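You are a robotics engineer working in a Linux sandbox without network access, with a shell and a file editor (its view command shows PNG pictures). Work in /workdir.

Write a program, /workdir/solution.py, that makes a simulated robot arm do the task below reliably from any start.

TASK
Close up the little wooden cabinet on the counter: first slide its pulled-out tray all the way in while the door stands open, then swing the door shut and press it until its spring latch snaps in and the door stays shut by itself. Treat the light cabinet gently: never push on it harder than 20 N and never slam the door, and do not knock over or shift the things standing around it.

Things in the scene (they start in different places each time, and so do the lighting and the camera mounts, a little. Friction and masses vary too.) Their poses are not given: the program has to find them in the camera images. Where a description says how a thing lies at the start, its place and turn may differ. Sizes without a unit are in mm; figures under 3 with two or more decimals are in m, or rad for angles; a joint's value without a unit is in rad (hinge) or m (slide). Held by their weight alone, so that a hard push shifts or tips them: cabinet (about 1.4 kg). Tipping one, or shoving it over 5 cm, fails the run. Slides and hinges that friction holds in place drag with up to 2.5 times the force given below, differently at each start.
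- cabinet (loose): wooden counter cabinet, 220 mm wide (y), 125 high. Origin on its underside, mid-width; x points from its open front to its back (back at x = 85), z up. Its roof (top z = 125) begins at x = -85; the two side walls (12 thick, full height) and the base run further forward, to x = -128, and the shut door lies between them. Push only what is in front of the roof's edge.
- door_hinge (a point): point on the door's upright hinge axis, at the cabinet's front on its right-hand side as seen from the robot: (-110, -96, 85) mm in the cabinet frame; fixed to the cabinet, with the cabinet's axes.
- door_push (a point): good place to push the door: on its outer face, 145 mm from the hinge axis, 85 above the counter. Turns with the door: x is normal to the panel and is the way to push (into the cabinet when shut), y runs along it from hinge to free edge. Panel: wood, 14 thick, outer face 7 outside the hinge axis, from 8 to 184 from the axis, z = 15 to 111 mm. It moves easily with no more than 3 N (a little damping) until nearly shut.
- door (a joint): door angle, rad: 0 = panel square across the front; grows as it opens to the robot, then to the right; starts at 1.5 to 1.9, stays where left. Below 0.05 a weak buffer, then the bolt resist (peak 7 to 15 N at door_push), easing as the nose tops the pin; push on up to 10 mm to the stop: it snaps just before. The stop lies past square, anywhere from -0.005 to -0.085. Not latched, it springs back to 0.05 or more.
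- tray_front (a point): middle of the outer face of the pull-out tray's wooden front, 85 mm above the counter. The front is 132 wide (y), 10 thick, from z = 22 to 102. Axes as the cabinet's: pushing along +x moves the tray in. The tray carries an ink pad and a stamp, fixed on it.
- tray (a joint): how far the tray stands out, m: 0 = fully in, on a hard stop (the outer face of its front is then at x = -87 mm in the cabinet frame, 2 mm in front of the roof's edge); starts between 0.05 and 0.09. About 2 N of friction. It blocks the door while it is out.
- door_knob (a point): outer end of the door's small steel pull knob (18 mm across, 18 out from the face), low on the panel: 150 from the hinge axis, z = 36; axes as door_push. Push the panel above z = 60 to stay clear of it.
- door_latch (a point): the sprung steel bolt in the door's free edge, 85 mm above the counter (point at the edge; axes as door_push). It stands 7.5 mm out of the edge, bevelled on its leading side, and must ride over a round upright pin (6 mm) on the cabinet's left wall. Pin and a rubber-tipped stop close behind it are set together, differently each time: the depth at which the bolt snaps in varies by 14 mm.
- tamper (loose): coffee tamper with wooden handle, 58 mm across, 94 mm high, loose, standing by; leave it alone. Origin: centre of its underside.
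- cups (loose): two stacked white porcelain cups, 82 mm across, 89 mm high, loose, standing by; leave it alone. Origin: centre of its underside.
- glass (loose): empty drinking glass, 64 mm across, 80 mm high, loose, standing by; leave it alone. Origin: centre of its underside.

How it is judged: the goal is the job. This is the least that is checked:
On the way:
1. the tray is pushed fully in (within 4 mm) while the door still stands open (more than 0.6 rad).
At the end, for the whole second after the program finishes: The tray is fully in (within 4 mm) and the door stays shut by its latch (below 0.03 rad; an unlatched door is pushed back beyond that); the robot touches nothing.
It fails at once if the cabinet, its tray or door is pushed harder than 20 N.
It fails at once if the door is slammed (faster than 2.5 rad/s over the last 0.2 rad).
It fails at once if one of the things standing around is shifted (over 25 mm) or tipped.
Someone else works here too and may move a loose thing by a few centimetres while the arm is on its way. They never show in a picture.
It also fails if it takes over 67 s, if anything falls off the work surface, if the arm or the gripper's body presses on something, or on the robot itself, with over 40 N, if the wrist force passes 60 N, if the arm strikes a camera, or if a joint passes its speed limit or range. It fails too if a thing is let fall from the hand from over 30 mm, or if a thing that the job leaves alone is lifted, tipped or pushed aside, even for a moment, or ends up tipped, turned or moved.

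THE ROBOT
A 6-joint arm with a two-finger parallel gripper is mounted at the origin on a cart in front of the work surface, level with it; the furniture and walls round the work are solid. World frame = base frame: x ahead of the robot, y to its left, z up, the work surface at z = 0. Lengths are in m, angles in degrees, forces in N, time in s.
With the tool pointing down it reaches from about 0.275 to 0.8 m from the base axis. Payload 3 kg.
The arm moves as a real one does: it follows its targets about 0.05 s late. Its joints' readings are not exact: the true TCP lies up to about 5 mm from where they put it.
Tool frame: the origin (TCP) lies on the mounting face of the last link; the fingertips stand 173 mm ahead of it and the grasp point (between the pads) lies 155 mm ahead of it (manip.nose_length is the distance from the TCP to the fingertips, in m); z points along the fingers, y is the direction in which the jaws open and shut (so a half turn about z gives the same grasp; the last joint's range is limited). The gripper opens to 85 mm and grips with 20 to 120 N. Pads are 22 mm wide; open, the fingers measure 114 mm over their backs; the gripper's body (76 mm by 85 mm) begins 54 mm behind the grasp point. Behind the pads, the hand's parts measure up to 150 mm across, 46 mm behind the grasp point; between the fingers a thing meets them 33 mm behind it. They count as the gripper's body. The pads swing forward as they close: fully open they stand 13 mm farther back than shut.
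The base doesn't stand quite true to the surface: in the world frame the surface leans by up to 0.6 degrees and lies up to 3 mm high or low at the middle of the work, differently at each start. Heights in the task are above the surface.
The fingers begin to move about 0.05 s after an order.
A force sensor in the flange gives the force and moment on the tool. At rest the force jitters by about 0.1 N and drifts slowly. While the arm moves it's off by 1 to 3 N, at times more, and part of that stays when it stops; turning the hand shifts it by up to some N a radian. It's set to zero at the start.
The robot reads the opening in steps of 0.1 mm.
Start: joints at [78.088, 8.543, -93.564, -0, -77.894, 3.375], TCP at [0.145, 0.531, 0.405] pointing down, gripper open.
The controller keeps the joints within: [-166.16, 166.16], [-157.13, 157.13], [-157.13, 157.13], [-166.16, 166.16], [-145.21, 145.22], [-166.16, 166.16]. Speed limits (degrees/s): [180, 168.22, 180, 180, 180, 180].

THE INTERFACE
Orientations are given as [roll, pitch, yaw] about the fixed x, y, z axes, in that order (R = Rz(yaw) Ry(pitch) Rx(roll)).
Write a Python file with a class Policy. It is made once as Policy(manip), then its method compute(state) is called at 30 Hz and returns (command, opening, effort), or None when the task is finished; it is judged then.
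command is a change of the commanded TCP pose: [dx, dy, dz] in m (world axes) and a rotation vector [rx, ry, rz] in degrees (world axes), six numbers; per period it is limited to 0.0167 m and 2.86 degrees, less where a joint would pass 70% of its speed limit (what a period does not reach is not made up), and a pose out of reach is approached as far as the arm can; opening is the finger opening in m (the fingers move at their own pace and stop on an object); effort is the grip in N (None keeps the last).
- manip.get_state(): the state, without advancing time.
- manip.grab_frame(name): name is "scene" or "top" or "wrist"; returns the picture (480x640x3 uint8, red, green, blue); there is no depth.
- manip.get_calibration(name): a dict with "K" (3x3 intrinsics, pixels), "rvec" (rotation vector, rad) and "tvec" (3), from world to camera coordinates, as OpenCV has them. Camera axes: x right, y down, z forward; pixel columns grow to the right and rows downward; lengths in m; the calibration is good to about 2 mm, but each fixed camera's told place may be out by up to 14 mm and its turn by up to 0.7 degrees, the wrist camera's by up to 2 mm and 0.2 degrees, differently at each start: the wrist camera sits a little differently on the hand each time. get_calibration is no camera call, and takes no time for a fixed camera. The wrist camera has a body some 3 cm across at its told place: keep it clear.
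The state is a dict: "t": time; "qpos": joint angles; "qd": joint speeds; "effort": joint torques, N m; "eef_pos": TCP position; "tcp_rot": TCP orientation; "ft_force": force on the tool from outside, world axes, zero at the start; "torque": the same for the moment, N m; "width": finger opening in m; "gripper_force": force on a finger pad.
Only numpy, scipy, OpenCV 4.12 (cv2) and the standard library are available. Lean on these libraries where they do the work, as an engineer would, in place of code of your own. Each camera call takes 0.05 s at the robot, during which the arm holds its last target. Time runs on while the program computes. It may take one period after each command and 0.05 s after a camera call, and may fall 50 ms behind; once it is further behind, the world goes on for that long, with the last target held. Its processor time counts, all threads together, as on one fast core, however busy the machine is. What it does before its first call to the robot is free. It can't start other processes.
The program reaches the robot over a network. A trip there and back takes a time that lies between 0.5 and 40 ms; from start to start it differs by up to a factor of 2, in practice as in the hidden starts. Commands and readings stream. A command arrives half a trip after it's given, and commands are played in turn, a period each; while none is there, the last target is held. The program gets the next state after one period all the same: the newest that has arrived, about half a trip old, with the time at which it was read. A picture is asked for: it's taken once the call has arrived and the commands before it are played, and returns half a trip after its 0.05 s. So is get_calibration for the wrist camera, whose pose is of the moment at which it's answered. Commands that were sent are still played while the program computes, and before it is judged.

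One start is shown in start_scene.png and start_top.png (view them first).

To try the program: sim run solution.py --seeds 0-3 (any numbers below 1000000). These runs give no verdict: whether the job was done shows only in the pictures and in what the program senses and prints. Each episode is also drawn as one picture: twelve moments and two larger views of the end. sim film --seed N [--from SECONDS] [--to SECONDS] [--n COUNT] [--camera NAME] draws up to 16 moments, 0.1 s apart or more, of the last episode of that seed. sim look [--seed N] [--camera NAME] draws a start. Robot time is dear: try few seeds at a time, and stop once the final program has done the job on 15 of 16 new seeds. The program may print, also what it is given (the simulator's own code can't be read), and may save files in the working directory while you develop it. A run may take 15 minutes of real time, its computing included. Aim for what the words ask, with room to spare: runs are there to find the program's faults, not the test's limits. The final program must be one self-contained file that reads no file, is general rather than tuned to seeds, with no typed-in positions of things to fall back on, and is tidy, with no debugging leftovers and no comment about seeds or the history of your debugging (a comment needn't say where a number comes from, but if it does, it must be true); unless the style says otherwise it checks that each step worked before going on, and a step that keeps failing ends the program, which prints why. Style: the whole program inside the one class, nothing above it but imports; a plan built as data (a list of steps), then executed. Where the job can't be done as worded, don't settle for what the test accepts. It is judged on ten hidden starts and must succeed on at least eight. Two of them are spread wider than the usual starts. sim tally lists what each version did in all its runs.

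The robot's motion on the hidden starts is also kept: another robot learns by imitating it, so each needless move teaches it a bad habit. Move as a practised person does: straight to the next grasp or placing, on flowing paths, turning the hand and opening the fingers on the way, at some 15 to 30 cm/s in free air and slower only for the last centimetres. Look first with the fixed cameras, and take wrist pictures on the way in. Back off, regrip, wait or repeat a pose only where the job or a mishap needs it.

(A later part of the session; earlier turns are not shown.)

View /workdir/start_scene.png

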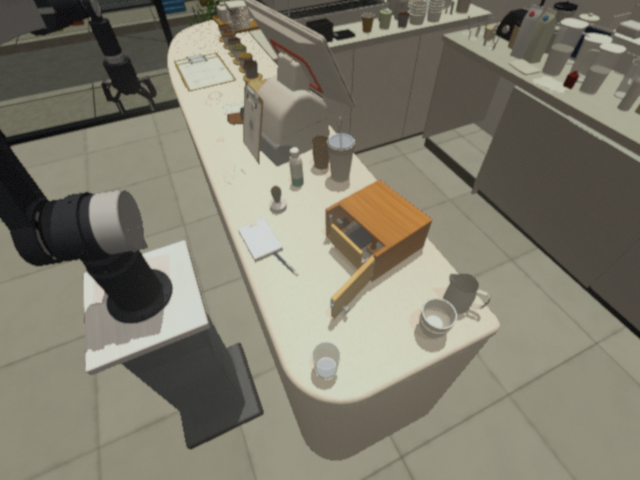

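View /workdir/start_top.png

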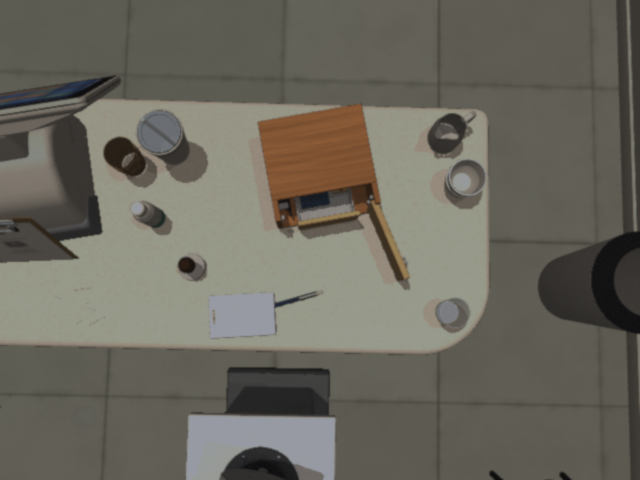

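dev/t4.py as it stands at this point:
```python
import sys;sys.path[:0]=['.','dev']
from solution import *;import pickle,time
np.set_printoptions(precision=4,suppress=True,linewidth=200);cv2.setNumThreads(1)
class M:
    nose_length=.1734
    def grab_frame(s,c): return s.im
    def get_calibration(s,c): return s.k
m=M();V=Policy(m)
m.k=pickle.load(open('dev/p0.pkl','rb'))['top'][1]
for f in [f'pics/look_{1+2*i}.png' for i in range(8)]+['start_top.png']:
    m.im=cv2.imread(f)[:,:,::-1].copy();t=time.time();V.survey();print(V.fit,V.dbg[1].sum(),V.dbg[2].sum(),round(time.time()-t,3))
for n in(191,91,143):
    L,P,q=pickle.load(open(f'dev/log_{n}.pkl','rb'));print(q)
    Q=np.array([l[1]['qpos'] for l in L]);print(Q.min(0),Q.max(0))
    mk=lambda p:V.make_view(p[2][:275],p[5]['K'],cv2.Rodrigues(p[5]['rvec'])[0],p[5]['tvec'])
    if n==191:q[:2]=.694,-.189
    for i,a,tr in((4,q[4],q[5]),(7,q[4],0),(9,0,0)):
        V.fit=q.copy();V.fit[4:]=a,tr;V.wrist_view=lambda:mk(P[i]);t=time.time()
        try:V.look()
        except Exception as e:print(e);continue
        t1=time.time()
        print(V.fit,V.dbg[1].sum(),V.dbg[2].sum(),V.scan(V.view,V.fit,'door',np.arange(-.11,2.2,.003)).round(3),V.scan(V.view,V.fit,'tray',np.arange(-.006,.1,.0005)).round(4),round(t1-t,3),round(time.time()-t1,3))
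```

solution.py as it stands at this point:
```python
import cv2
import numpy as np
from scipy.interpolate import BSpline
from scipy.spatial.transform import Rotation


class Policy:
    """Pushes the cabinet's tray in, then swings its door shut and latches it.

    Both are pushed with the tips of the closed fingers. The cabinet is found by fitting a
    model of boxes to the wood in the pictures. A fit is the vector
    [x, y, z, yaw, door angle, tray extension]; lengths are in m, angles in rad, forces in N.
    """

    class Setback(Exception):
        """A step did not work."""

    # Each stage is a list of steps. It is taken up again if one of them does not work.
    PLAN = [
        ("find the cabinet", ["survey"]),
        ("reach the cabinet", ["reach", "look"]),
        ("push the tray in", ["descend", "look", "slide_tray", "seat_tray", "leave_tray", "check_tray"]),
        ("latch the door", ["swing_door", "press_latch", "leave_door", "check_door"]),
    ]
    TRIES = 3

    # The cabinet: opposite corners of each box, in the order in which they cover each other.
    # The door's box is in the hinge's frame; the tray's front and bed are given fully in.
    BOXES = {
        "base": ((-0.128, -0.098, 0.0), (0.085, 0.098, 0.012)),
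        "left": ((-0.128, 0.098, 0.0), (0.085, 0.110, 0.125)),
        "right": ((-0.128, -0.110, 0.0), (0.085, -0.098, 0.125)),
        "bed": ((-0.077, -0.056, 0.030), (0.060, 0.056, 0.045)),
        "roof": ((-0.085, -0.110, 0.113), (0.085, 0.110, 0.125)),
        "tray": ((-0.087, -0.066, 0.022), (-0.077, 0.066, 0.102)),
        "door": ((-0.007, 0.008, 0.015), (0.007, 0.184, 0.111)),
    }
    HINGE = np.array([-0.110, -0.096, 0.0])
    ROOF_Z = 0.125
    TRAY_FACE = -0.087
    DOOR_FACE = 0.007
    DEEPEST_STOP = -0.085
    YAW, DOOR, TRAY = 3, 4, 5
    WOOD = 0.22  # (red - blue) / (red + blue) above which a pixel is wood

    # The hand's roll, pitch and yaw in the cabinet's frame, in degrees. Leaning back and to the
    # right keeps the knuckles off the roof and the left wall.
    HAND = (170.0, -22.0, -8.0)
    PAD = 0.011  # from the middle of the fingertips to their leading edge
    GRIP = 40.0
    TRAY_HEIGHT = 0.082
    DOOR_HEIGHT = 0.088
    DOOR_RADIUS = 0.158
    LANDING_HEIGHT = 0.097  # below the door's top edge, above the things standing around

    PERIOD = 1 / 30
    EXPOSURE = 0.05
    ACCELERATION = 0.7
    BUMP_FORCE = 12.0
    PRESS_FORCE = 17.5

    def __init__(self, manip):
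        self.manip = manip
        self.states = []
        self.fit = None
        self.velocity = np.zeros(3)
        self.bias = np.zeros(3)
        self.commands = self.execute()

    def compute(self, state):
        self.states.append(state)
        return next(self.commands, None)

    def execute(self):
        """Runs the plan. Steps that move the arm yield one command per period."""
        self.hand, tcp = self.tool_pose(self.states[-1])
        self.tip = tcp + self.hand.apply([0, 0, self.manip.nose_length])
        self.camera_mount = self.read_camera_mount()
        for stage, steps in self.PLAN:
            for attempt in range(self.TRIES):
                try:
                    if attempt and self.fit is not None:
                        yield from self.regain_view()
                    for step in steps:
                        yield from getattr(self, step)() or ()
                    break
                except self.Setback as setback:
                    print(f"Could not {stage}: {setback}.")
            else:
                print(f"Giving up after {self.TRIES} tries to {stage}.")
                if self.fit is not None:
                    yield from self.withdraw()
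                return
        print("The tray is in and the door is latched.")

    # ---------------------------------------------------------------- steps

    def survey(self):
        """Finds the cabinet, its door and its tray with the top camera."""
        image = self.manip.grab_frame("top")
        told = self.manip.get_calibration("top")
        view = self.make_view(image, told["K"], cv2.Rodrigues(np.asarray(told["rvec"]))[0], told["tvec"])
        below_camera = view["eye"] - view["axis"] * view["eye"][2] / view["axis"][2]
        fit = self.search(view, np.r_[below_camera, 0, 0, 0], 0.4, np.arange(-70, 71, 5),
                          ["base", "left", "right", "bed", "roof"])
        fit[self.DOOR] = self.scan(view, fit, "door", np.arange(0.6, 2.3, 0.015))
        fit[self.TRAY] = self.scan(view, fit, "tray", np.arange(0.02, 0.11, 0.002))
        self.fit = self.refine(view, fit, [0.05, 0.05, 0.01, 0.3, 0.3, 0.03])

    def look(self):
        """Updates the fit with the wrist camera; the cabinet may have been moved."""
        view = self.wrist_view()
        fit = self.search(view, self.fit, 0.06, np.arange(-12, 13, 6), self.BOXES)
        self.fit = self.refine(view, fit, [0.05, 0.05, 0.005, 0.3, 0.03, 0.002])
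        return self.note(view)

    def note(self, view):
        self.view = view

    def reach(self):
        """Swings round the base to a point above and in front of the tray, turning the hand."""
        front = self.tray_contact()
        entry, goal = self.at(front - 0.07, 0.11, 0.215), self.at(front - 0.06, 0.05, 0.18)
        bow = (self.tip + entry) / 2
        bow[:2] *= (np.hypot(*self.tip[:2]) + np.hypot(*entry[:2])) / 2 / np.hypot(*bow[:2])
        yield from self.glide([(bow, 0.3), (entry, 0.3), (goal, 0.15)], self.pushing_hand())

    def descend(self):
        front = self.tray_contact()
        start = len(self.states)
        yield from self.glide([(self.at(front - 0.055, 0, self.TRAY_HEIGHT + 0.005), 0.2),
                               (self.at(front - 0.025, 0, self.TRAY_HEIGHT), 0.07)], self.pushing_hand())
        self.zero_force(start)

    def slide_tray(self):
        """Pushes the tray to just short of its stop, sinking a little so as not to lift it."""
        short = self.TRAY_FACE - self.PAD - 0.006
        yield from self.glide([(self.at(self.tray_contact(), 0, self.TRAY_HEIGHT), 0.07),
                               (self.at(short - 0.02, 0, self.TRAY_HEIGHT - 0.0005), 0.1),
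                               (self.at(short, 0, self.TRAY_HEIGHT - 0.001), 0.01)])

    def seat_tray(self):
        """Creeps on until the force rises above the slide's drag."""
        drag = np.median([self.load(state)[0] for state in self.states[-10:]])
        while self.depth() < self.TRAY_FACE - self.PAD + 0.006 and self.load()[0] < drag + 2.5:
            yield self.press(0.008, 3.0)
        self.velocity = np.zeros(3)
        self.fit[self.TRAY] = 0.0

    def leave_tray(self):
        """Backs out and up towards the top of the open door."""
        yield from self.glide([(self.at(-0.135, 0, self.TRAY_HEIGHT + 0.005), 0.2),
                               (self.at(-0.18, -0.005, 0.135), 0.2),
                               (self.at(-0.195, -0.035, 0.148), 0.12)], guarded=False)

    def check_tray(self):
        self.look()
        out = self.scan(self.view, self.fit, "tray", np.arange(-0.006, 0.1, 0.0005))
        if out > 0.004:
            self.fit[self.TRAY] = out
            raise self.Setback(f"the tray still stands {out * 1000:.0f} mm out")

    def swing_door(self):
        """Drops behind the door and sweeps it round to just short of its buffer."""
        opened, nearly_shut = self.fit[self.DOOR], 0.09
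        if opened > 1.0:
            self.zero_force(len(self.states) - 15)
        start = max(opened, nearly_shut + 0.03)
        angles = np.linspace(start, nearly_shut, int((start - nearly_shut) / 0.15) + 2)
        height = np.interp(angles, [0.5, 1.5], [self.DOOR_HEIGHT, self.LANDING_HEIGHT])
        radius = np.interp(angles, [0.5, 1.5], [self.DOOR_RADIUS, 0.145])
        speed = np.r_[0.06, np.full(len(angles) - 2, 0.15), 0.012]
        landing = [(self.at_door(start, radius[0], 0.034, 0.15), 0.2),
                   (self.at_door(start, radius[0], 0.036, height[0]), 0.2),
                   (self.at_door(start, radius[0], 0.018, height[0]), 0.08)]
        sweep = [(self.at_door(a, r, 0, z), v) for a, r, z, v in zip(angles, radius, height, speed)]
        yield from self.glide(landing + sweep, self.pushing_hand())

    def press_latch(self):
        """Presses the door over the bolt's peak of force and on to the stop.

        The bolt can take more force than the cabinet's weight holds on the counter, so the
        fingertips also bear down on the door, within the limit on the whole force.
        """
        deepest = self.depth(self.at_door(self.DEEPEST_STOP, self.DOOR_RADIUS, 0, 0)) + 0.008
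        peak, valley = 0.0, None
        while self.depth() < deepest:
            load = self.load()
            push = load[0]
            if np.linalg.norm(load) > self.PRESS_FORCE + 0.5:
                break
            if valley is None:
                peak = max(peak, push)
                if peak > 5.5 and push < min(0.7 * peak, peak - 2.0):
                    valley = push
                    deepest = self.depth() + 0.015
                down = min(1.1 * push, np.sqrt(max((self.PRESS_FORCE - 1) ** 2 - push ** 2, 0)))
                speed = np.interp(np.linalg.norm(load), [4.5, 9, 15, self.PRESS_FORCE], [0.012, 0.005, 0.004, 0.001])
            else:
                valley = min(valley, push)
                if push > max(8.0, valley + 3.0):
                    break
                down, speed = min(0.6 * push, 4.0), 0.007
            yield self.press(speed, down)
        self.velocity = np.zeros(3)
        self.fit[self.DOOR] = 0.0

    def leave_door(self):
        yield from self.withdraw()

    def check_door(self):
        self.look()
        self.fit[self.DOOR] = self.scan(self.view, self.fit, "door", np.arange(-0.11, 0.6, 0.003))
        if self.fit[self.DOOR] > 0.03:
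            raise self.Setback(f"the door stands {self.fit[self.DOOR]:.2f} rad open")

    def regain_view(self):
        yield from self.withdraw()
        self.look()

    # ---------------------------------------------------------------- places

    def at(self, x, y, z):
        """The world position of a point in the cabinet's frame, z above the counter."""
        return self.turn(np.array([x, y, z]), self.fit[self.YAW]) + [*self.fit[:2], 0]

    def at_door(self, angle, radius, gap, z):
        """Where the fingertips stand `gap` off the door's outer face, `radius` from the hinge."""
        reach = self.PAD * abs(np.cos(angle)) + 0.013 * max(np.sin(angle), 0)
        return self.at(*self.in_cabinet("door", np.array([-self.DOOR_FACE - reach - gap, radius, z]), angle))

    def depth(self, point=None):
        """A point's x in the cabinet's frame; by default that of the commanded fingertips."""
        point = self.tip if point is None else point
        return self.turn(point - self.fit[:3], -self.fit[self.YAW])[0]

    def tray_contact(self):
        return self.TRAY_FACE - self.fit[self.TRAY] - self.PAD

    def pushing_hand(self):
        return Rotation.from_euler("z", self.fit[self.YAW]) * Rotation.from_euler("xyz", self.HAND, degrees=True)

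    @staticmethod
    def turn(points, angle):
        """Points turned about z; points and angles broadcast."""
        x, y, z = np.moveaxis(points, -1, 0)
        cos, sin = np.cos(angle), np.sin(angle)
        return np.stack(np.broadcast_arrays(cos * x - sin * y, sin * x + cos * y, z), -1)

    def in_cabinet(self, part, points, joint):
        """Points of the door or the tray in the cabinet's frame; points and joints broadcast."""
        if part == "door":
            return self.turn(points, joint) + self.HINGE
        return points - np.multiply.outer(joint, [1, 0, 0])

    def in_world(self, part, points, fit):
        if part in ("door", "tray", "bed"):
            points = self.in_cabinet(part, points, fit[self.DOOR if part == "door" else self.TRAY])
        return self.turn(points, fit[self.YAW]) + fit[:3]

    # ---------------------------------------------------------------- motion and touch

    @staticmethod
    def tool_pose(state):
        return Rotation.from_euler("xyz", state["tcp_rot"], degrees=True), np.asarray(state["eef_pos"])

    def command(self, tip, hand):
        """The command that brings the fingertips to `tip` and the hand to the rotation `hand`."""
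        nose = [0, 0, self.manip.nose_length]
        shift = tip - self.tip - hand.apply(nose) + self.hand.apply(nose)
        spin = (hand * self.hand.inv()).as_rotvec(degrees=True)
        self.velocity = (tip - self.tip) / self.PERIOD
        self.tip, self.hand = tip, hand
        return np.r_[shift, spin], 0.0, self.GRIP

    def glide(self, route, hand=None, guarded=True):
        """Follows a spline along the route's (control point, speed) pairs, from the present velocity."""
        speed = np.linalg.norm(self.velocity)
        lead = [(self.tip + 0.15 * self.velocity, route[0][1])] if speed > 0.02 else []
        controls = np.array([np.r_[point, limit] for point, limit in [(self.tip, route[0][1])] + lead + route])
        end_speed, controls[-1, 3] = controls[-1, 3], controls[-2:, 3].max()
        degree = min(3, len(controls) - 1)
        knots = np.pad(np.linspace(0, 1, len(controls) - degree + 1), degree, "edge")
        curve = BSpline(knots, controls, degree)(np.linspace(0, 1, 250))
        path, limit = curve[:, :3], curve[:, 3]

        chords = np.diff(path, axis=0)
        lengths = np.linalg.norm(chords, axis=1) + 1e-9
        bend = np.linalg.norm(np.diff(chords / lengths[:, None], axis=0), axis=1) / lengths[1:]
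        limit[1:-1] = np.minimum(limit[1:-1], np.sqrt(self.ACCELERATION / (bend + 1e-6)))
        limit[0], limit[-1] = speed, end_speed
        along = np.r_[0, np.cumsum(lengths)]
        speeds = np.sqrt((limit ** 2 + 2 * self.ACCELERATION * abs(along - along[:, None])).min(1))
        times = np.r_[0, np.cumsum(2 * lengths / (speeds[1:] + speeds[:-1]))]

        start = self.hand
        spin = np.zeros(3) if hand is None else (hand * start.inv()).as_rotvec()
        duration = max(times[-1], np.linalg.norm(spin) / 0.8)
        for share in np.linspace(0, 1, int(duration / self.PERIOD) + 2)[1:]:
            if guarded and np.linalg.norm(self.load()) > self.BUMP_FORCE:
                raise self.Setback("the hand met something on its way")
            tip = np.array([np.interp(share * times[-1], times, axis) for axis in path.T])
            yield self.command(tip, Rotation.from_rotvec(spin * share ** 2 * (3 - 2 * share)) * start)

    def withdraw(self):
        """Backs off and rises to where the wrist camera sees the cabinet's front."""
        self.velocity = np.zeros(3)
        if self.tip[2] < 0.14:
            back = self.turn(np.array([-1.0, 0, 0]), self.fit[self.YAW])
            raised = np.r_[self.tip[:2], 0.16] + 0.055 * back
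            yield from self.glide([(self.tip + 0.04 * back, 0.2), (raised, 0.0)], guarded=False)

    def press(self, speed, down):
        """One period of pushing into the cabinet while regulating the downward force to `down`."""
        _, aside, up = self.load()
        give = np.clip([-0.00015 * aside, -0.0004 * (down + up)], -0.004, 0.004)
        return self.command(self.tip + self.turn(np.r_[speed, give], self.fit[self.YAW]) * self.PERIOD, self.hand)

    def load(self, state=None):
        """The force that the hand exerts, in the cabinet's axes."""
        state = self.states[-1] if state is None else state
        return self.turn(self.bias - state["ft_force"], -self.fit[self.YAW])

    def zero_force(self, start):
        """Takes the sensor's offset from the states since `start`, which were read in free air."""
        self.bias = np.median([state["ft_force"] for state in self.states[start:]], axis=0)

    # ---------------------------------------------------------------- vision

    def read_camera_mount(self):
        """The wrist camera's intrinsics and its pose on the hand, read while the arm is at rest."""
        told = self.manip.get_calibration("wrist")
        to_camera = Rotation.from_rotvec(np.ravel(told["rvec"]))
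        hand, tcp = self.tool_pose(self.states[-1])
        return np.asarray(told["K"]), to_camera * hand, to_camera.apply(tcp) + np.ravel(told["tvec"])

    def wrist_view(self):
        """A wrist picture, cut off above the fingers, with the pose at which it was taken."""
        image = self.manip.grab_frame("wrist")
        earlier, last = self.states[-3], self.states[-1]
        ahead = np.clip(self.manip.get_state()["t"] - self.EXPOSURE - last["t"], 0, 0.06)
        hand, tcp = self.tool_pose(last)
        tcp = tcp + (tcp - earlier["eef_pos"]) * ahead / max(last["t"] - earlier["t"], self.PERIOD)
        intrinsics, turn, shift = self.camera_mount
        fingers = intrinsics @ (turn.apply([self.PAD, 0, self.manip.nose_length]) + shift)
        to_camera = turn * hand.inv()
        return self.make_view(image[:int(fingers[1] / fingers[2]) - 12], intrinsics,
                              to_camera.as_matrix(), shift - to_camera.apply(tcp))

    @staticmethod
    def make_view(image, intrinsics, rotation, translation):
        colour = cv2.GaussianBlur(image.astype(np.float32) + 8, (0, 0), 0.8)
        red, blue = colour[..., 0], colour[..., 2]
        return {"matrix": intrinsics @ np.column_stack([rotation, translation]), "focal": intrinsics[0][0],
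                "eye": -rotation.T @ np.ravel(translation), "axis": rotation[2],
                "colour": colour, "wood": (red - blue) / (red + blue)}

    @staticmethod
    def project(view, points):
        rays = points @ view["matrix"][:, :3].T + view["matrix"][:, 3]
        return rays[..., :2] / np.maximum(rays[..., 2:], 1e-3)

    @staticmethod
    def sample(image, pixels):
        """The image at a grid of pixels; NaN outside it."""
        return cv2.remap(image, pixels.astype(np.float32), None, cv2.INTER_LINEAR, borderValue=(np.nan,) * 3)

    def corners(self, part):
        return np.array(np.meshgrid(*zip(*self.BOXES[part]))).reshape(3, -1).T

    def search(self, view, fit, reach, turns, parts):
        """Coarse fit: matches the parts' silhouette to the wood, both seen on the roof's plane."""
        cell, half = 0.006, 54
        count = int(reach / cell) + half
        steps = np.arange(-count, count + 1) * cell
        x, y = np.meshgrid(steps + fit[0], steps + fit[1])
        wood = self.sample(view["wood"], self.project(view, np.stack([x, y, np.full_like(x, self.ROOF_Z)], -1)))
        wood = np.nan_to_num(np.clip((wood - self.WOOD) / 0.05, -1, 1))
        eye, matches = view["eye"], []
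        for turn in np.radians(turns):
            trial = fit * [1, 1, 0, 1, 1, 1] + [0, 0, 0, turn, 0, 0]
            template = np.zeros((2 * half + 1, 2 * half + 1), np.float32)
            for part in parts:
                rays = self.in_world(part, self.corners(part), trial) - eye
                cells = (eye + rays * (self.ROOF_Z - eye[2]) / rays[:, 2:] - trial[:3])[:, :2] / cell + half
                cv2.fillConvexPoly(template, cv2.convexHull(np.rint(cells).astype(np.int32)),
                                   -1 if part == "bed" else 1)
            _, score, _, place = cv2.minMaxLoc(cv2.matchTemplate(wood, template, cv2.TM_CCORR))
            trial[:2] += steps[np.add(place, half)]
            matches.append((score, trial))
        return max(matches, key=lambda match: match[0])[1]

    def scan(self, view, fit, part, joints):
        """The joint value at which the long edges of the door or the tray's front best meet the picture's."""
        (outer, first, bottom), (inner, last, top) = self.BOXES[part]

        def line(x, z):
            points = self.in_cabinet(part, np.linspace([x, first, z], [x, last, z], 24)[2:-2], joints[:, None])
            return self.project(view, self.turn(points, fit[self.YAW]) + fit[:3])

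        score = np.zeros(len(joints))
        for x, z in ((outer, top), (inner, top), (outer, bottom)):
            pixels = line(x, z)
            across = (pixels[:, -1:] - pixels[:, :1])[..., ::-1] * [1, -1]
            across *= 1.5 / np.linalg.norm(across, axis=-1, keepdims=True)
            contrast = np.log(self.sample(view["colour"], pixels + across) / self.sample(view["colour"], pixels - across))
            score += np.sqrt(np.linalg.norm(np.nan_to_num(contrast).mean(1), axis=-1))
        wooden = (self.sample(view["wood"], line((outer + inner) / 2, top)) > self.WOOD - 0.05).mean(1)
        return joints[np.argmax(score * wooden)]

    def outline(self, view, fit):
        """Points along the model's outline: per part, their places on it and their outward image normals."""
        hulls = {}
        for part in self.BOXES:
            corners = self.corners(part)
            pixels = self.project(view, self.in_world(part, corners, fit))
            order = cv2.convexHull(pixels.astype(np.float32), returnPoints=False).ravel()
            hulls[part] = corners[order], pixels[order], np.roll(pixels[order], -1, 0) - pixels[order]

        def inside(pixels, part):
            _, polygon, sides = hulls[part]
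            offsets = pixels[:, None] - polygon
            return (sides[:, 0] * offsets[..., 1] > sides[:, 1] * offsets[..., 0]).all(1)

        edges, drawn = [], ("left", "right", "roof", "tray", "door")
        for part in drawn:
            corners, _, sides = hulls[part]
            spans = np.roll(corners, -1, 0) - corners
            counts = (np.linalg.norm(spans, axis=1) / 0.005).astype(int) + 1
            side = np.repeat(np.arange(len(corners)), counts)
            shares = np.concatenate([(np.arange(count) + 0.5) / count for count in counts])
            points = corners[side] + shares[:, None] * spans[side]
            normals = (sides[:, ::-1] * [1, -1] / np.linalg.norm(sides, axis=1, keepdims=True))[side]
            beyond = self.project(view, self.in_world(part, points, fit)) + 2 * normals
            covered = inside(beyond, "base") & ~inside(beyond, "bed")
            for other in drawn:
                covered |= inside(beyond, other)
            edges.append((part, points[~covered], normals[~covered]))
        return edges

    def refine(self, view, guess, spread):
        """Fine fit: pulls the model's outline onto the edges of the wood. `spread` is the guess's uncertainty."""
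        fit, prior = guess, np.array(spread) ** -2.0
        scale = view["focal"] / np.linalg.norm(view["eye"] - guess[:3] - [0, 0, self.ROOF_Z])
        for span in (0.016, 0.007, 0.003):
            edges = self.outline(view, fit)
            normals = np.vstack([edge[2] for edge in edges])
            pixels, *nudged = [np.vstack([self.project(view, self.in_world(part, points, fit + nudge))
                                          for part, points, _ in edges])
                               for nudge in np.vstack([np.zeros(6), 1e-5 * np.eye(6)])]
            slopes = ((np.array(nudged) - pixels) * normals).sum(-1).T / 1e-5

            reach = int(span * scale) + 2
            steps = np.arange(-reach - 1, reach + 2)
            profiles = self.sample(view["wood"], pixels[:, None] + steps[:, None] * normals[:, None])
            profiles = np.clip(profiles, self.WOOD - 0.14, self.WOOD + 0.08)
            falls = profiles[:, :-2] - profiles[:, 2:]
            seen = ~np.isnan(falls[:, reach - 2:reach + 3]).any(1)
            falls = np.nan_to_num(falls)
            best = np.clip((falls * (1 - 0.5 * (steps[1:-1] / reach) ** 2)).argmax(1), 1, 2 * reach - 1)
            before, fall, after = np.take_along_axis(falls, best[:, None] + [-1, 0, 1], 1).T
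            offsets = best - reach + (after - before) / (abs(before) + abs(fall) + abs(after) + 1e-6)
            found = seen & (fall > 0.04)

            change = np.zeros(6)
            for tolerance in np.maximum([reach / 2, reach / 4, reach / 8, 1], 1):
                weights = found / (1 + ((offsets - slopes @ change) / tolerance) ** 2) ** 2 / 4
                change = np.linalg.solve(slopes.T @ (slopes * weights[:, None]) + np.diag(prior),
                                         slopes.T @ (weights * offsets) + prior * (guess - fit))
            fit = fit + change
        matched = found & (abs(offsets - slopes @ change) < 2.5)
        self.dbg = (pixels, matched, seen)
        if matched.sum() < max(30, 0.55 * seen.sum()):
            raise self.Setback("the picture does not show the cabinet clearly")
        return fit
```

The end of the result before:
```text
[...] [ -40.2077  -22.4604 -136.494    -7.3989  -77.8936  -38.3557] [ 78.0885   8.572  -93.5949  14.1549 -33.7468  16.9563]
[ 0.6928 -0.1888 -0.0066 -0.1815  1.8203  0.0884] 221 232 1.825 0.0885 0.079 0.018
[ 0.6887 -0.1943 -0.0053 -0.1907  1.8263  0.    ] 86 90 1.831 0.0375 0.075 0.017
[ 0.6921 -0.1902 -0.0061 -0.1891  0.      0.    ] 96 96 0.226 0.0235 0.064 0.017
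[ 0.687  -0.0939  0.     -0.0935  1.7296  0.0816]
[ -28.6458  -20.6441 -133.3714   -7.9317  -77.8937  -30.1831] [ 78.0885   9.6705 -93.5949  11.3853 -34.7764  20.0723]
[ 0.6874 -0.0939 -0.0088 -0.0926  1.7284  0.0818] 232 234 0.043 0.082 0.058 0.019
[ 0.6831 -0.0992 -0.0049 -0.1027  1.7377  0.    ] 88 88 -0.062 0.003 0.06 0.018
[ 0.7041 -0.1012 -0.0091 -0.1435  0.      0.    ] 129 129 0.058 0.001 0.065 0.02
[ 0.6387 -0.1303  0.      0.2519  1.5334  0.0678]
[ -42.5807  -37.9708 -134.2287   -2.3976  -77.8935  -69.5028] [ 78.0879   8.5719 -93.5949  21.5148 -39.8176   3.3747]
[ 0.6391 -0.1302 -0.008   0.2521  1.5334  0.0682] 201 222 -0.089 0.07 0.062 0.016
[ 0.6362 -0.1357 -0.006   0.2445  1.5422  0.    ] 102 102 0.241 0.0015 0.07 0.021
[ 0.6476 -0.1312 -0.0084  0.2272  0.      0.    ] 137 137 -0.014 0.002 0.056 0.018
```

```bash
cd /workdir; python3 - <<'E'
s=open('solution.py').read()
def rep(a,b):
    global s
    assert s.count(a)==1,a
    s=s.replace(a,b)
rep('''        view = self.wrist_view()
        fit = self.search(view, self.fit, 0.06, np.arange(-12, 13, 6), self.BOXES)
        self.fit = self.refine(view, fit, [0.05, 0.05, 0.005, 0.3, 0.03, 0.002])
        return self.note(view)

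    def note(self, view):
        self.view = view
''','''        self.view = self.wrist_view()
        fit = self.search(self.view, self.fit, 0.06, np.arange(-12, 13, 6), self.BOXES)
        self.fit = self.refine(self.view, fit, [0.05, 0.05, 0.005, 0.3, 0.03, 0.002])
''')
rep("        self.fit = None\n","        self.fit = None\n        self.view = None\n")
rep('''        score = np.zeros(len(joints))
''','''        def visible_mean(values):
            return np.nansum(values, 1) / np.maximum(np.isfinite(values).sum(1), 6)

        score = np.zeros(len(joints))
''')
rep("np.nan_to_num(contrast).mean(1)","visible_mean(contrast)")
rep('''        wooden = (self.sample(view["wood"], line((outer + inner) / 2, top)) > self.WOOD - 0.05).mean(1)
''','''        wood = self.sample(view["wood"], line((outer + inner) / 2, top))
        wooden = visible_mean(np.heaviside(wood - self.WOOD + 0.05, 0))
''')
rep('''        yield from self.withdraw()
        self.look()
''','''        """After a setback, moves to where the whole front is in view and measures everything again."""
        yield from self.withdraw()
        viewpoint = self.at(-0.19 - self.fit[self.TRAY] / 2, -0.01, 0.2)
        yield from self.glide([(np.r_[self.tip[:2], 0.21], 0.2), (viewpoint, 0.0)], self.pushing_hand(), guarded=False)
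        self.look()
        self.fit[self.DOOR] = self.scan(self.view, self.fit, "door", self.DOOR_ANGLES)
        self.fit[self.TRAY] = max(self.scan(self.view, self.fit, "tray", self.TRAY_EXTENSIONS), 0)
''')
rep('np.arange(-0.006, 0.1, 0.0005)','self.TRAY_EXTENSIONS')
rep('np.arange(-0.11, 0.6, 0.003)','self.DOOR_ANGLES')
rep('''    YAW, DOOR''','''    DOOR_ANGLES = np.arange(-0.11, 2.2, 0.004)
    TRAY_EXTENSIONS = np.arange(-0.006, 0.105, 0.0005)
    YAW, DOOR''')
rep("        self.dbg = (pixels, matched, seen)\n","")
rep('''        self.velocity = np.zeros(3)
        self.fit[self.DOOR] = 0.0
''','''        self.velocity = np.zeros(3)
        if peak < 3.0:
            raise self.Setback("the fingers did not meet the door")
        self.fit[self.DOOR] = 0.0
''')
open('solution.py','w').write(s)
E
cat > dev/mk.py <<'E'
import sys
s=open('/workdir/solution.py').read().replace('class Policy','class Base')
s=s.replace("        if matched.sum() <","        self.dbg = (pixels, matched, seen)\n        if matched.sum() <")
s+='''
import pickle
np.set_printoptions(precision=4,suppress=True,linewidth=200)
class Policy(Base):
    def __init__(s,m):
        super().__init__(m); s.log=[]; s.pics=[]; s.ph=''; s.q=None; s.q0=None
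        for _,steps in s.PLAN:
            for n in steps:
                if n!='look' and n not in s.__dict__: s.wrap(n)
    def wrap(s,n):
        f=getattr(s,n)
        def g():
            s.ph={'slide_tray':'tray','seat_tray':'seat','press_latch':'latch','leave_door':'back'}.get(n,n)
            if n=='press_latch': s.q=s.fit.copy()
            return f()
        setattr(s,n,g)
    def make_view(s,im,*a):
        v=Base.make_view(im,*a); s.pics.append([s.ph,im,a,None if s.fit is None else s.fit.copy()]); return v
    def refine(s,*a):
        q=super().refine(*a); print('%5.2f'%s.states[-1]['t'],s.ph,q,s.dbg[1].sum(),s.dbg[2].sum()); s.pics[-1]+=[q.copy(),s.dbg]
        if s.q0 is None: s.q0=q.copy()
        return q
    def scan(s,v,f,p,j):
        r=super().scan(v,f,p,j)
        if s.ph!='survey': print('   scan',p,round(r,4))
        return r
    def compute(s,st):
        r=super().compute(st)
        s.log.append((s.ph,dict(st,ft_force=st['ft_force']-s.bias),s.tip.copy()))
        if r is None:
            f='/workdir/dev/log_%d.pkl'%round(1e4*abs(s.q0[1])); print(f)
            pickle.dump((s.log,s.pics,s.fit if s.q is None else s.q),open(f,'wb'))
        return r
'''
if len(sys.argv)>1: s+=open(sys.argv[1]).read()
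open('/workdir/dev/logged.py','w').write(s)
E
python3 dev/mk.py; sed -i 's/from solution import \*/from logged import *;Policy=Base/' dev/t4.py; OMP_NUM_THREADS=1 python3 dev/t4.py | tail -15; sim run dev/logged.py --seeds 2-3;python3 dev/plot.py $(ls -tr dev/log_*.pkl | tail -2)
```

View /workdir/dev/t.png

```text
[ 0.6428 -0.1796 -0.0063 -0.1852  1.8234  0.0867]
[ -40.2077  -22.4604 -136.494    -7.3989  -77.8936  -38.3557] [ 78.0885   8.572  -93.5949  14.1549 -33.7468  16.9563]
[ 0.6928 -0.1888 -0.0066 -0.1815  1.8203  0.0884] 221 232 1.825 0.0885 0.108 0.029
[ 0.6887 -0.1943 -0.0053 -0.1907  1.8263  0.    ] 86 90 1.831 0.0375 0.087 0.024
[ 0.6921 -0.1902 -0.0061 -0.1891  0.      0.    ] 96 96 0.226 0.0235 0.096 0.028
[ 0.687  -0.0939  0.     -0.0935  1.7296  0.0816]
[ -28.6458  -20.6441 -133.3714   -7.9317  -77.8937  -30.1831] [ 78.0885   9.6705 -93.5949  11.3853 -34.7764  20.0723]
[ 0.6874 -0.0939 -0.0088 -0.0926  1.7284  0.0818] 232 234 1.741 0.082 0.084 0.024
[ 0.6831 -0.0992 -0.0049 -0.1027  1.7377  0.    ] 88 88 1.741 0.003 0.086 0.026
[ 0.7041 -0.1012 -0.0091 -0.1435  0.      0.    ] 129 129 0.058 0.001 0.082 0.026
[ 0.6387 -0.1303  0.      0.2519  1.5334  0.0678]
[ -42.5807  -37.9708 -134.2287   -2.3976  -77.8935  -69.5028] [ 78.0879   8.5719 -93.5949  21.5148 -39.8176   3.3747]
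[ 0.6391 -0.1302 -0.008   0.2521  1.5334  0.0682] 201 222 1.54 0.07 0.077 0.031
[ 0.6362 -0.1357 -0.006   0.2445  1.5422  0.    ] 102 102 1.549 0.0015 0.084 0.023
[ 0.6476 -0.1312 -0.0084  0.2272  0.      0.    ] 137 137 -0.014 0.002 0.088 0.031
seed 2: ran (14.57 s, 0.07 s of it while the program computed)
  peaks (forces smoothed over 0.04 s; joint_speed as a share of its limit): {'wrist_N': 13.55, 'joint_speed': 0.22}
  printed:
     0.00 survey [ 0.6998 -0.0909 -0.0014 -0.0933  1.7441  0.0773] 468 472
     2.61 reach [ 0.6864 -0.0968 -0.0096 -0.0924  1.7326  0.082 ] 239 242
     3.40 descend [ 0.6847 -0.0968 -0.0101 -0.0903  1.7385  0.0796] 136 142
     6.46 check_tray [ 0.6848 -0.0952 -0.0079 -0.099   1.7418  0.    ] 103 103
       scan tray 0.0015
    13.22 check_door [ 0.6838 -0.096  -0.0085 -0.1     0.      0.    ] 146 146
       scan door -0.002
    The tray is in and the door is latched.
    /workdir/dev/log_909.pkl
seed 3: ran (14.35 s, 0.12 s of it while the program computed)
  peaks (forces smoothed over 0.04 s; joint_speed as a share of its limit): {'wrist_N': 15.52, 'joint_speed': 0.31}
  printed:
     0.00 survey [ 0.6397 -0.1433 -0.0149  0.2615  1.5384  0.0667] 458 462
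     2.96 reach [ 0.639  -0.1331 -0.0098  0.2503  1.5357  0.0689] 198 217
     3.73 descend [ 0.6377 -0.1303 -0.0071  0.2491  1.5395  0.069 ] 97 145
     6.28 check_tray [ 0.636  -0.1325 -0.0073  0.247   1.5393  0.    ] 114 114
       scan tray 0.0015
    12.98 check_door [ 0.6364 -0.1326 -0.0083  0.2481  0.      0.    ] 150 150
       scan door -0.014
    The tray is in and the door is latched.
    /workdir/dev/log_1433.pkl
seed 2 drawn, picture: /workdir/pics/film_7_2.png
seed 3 drawn, picture: /workdir/pics/film_7_3.png
2 run
```

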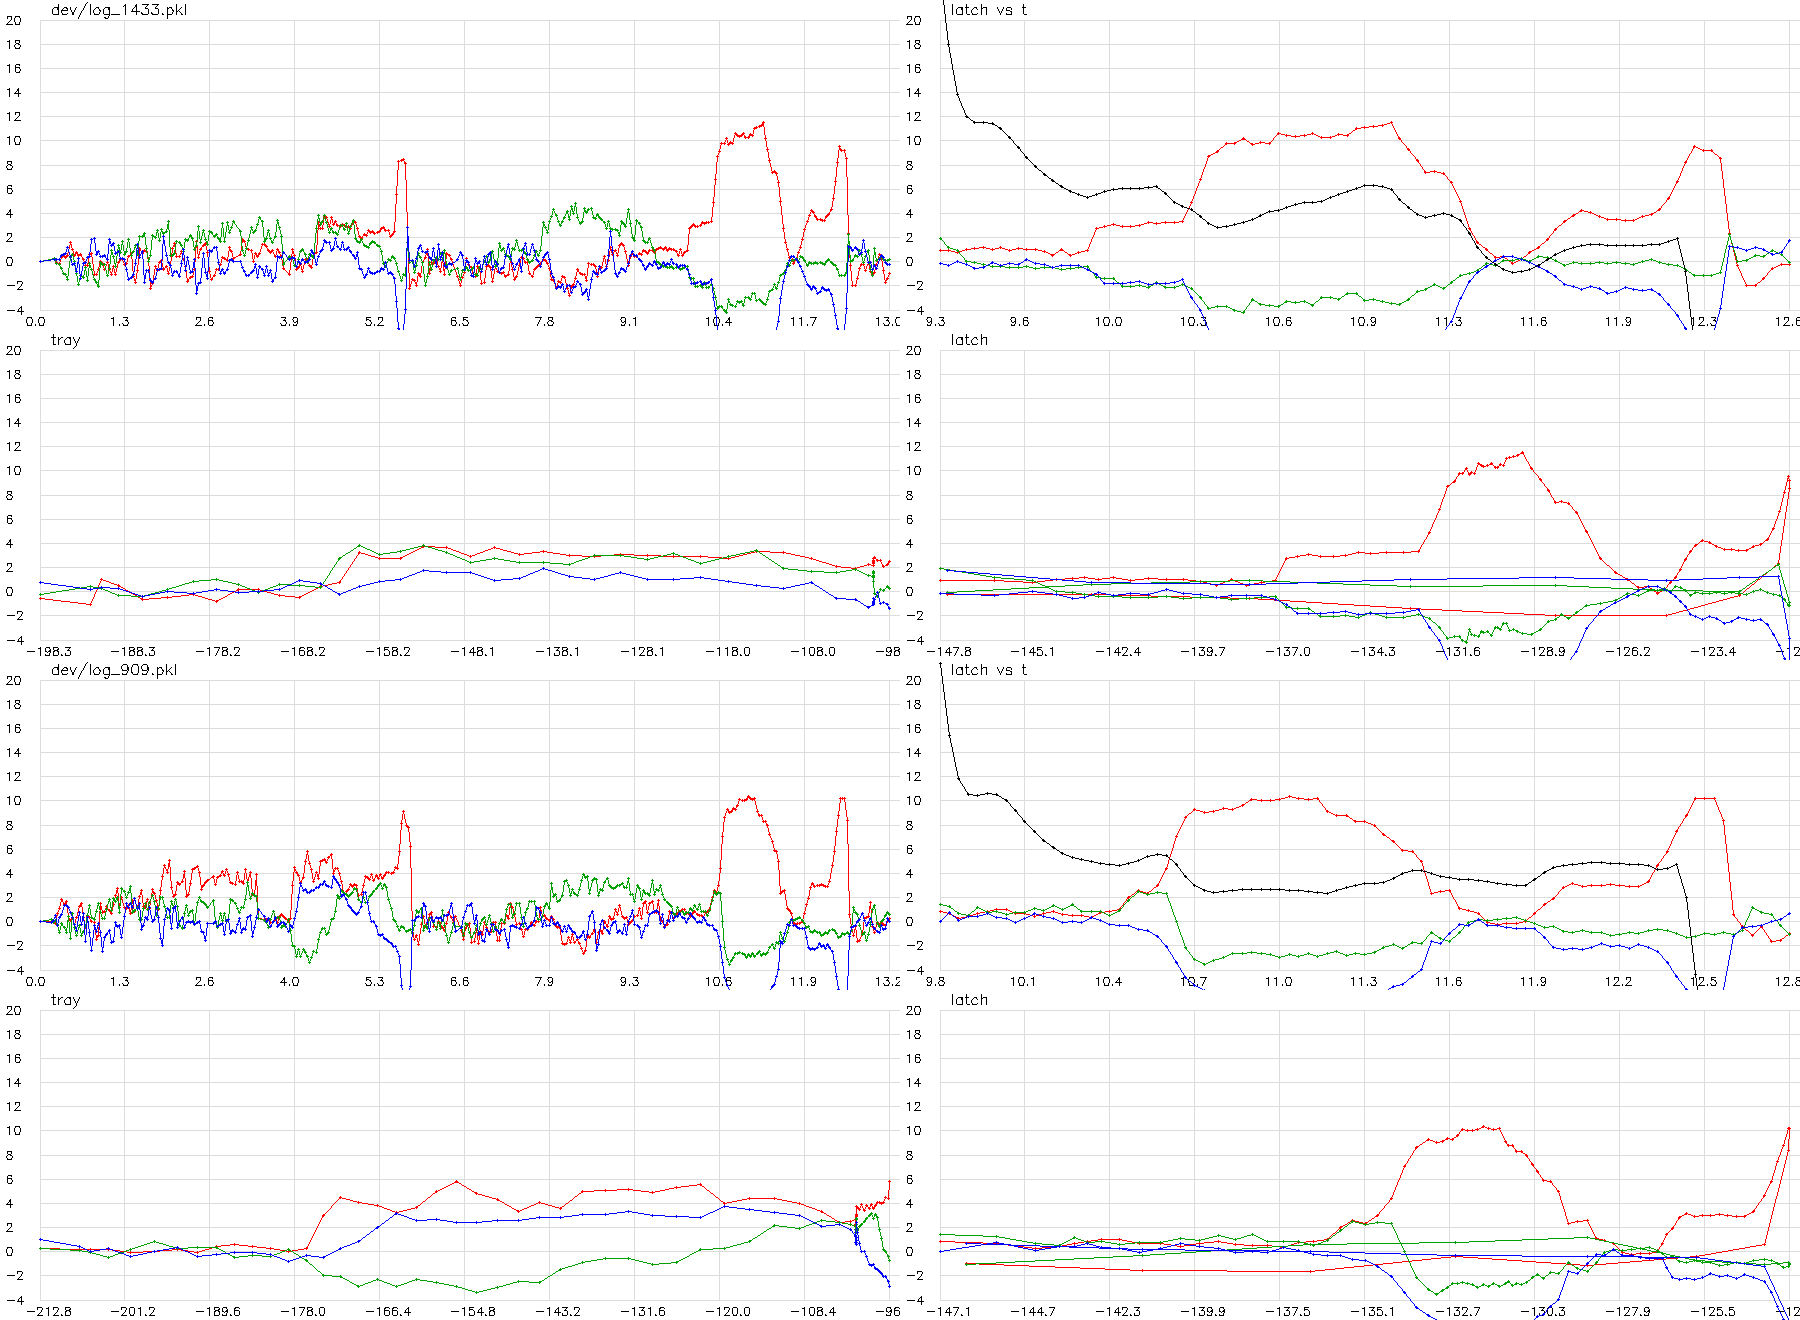

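```bash
cd /workdir; cat > dev/show.py <<'E'
import pickle,sys,cv2,numpy as np
rows=[]
for f in sys.argv[1:]:
    L,P,q=pickle.load(open(f,'rb'));r=[]
    for p in P[1:][-4:]:
        im=np.ascontiguousarray(p[1][:,:,::-1]);im=np.pad(im,((0,300-len(im)),(0,0),(0,0)))
        if len(p)>5:
            for x,g,se in zip(*p[5]):
                if abs(x).max()<3000: cv2.circle(im,tuple(x.round().astype(int).tolist()),1,(0,255,0) if g else (0,0,255) if se else (255,0,0),-1)
        r.append(cv2.resize(im,None,fx=.75,fy=.75,interpolation=cv2.INTER_AREA))
    rows.append(np.hstack(r))
cv2.imwrite('dev/t2.png',np.vstack(rows))
E
python3 dev/show.py dev/log_909.pkl dev/log_1433.pkl; sim film --seed 3 --from 5 --to 12.5 --n 16 --camera scene
```

View /workdir/dev/t2.png

View /workdir/pics/film_7_3.png

```text
picture: /workdir/pics/part_0_3.png
```

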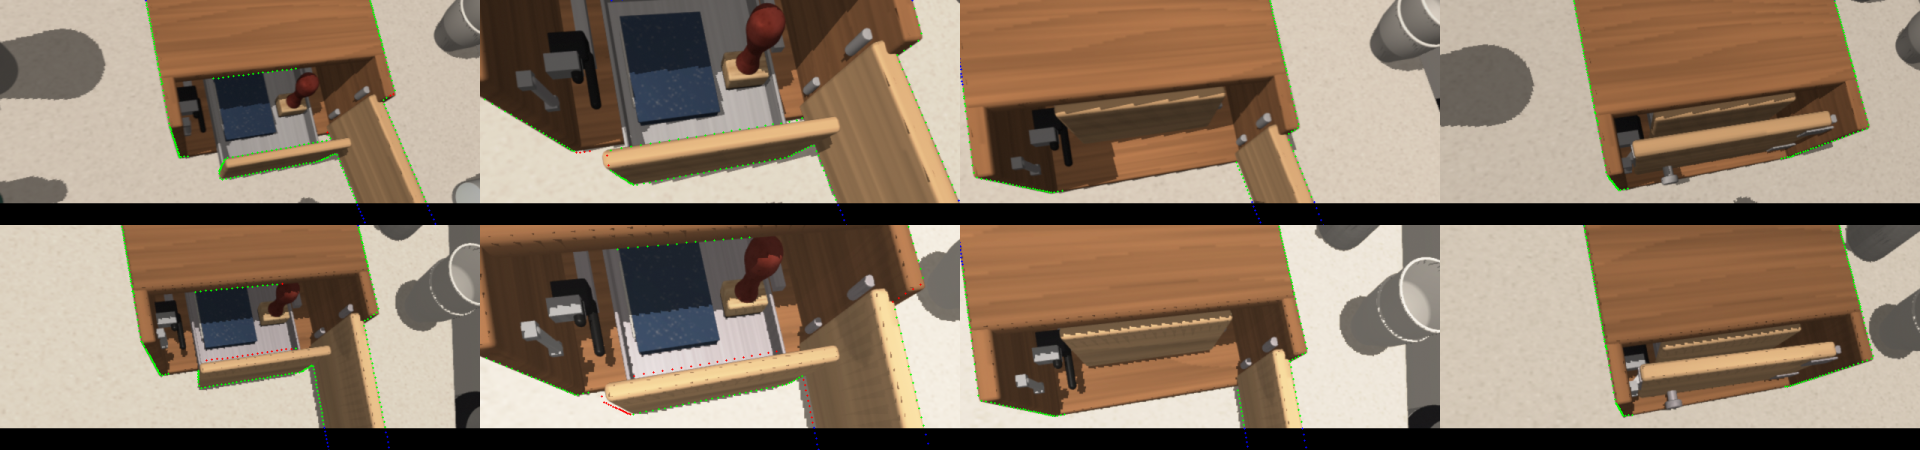

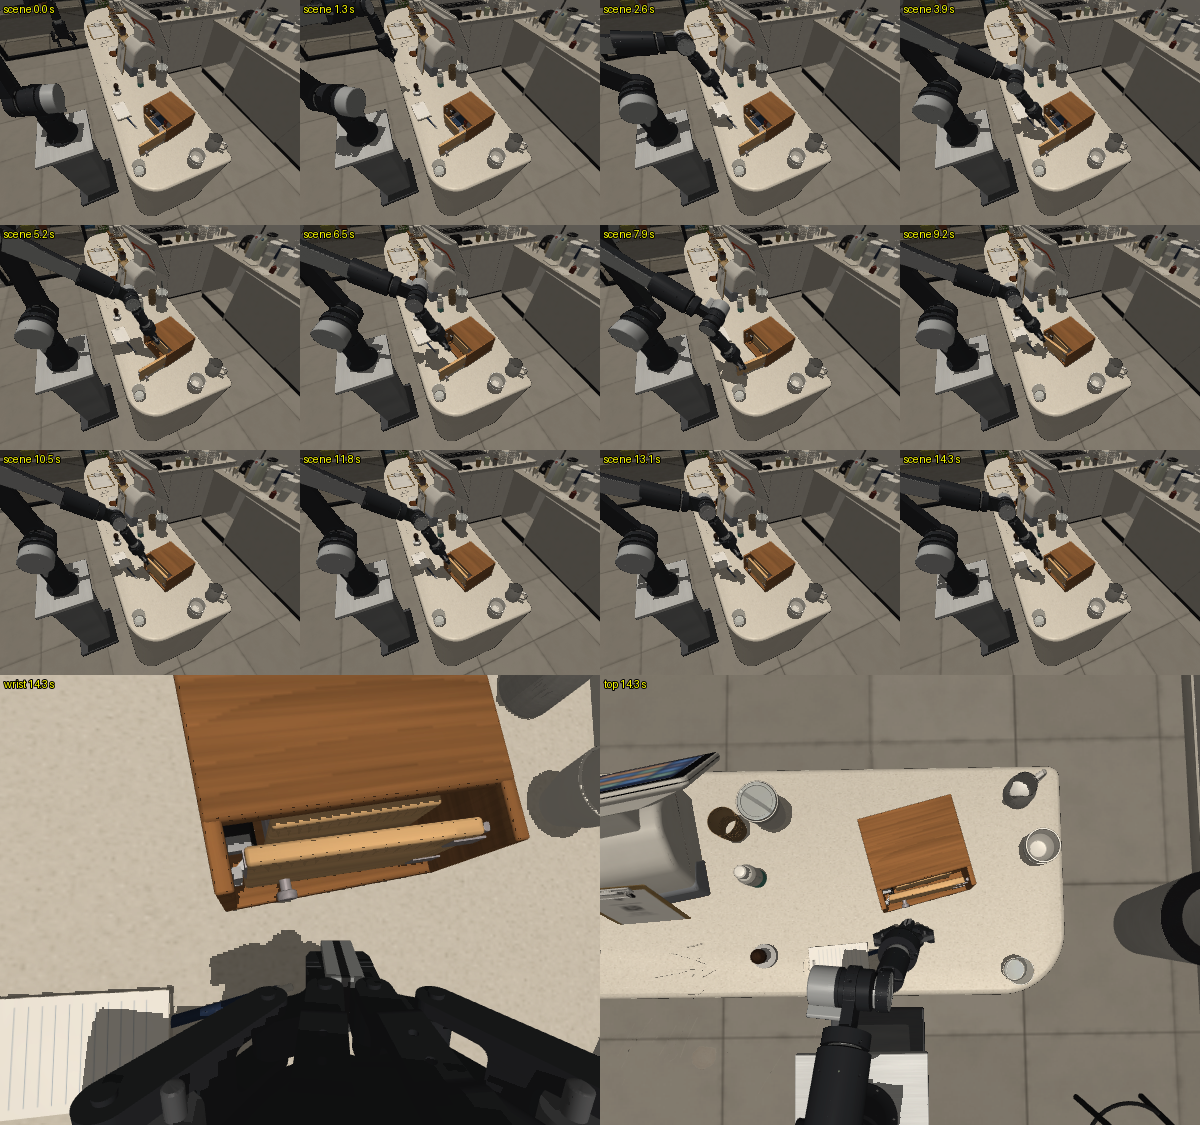

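```bash
cd /workdir; python3 -c "
import pickle,cv2,numpy as np
L,P,q=pickle.load(open('dev/log_1433.pkl','rb'));p=P[2]
im=p[1].astype(np.float32)+8;w=np.clip((im[...,0]-im[...,2])/(im[...,0]+im[...,2])*500,0,255).astype(np.uint8)
o=[]
for a in(p[1][:,:,::-1],cv2.cvtColor(w,cv2.COLOR_GRAY2BGR)):
    a=cv2.resize(a,None,fx=2.5,fy=2.5)
    for x,g,se in zip(*p[5]):
        if abs(x).max()<3000: cv2.circle(a,tuple(((x+.5)*2.5).round().astype(int).tolist()),2,(0,255,0) if g else (0,0,255),-1)
    o.append(a)
cv2.imwrite('dev/t2.png',np.vstack(o))
"
```

View /workdir/dev/t2.png

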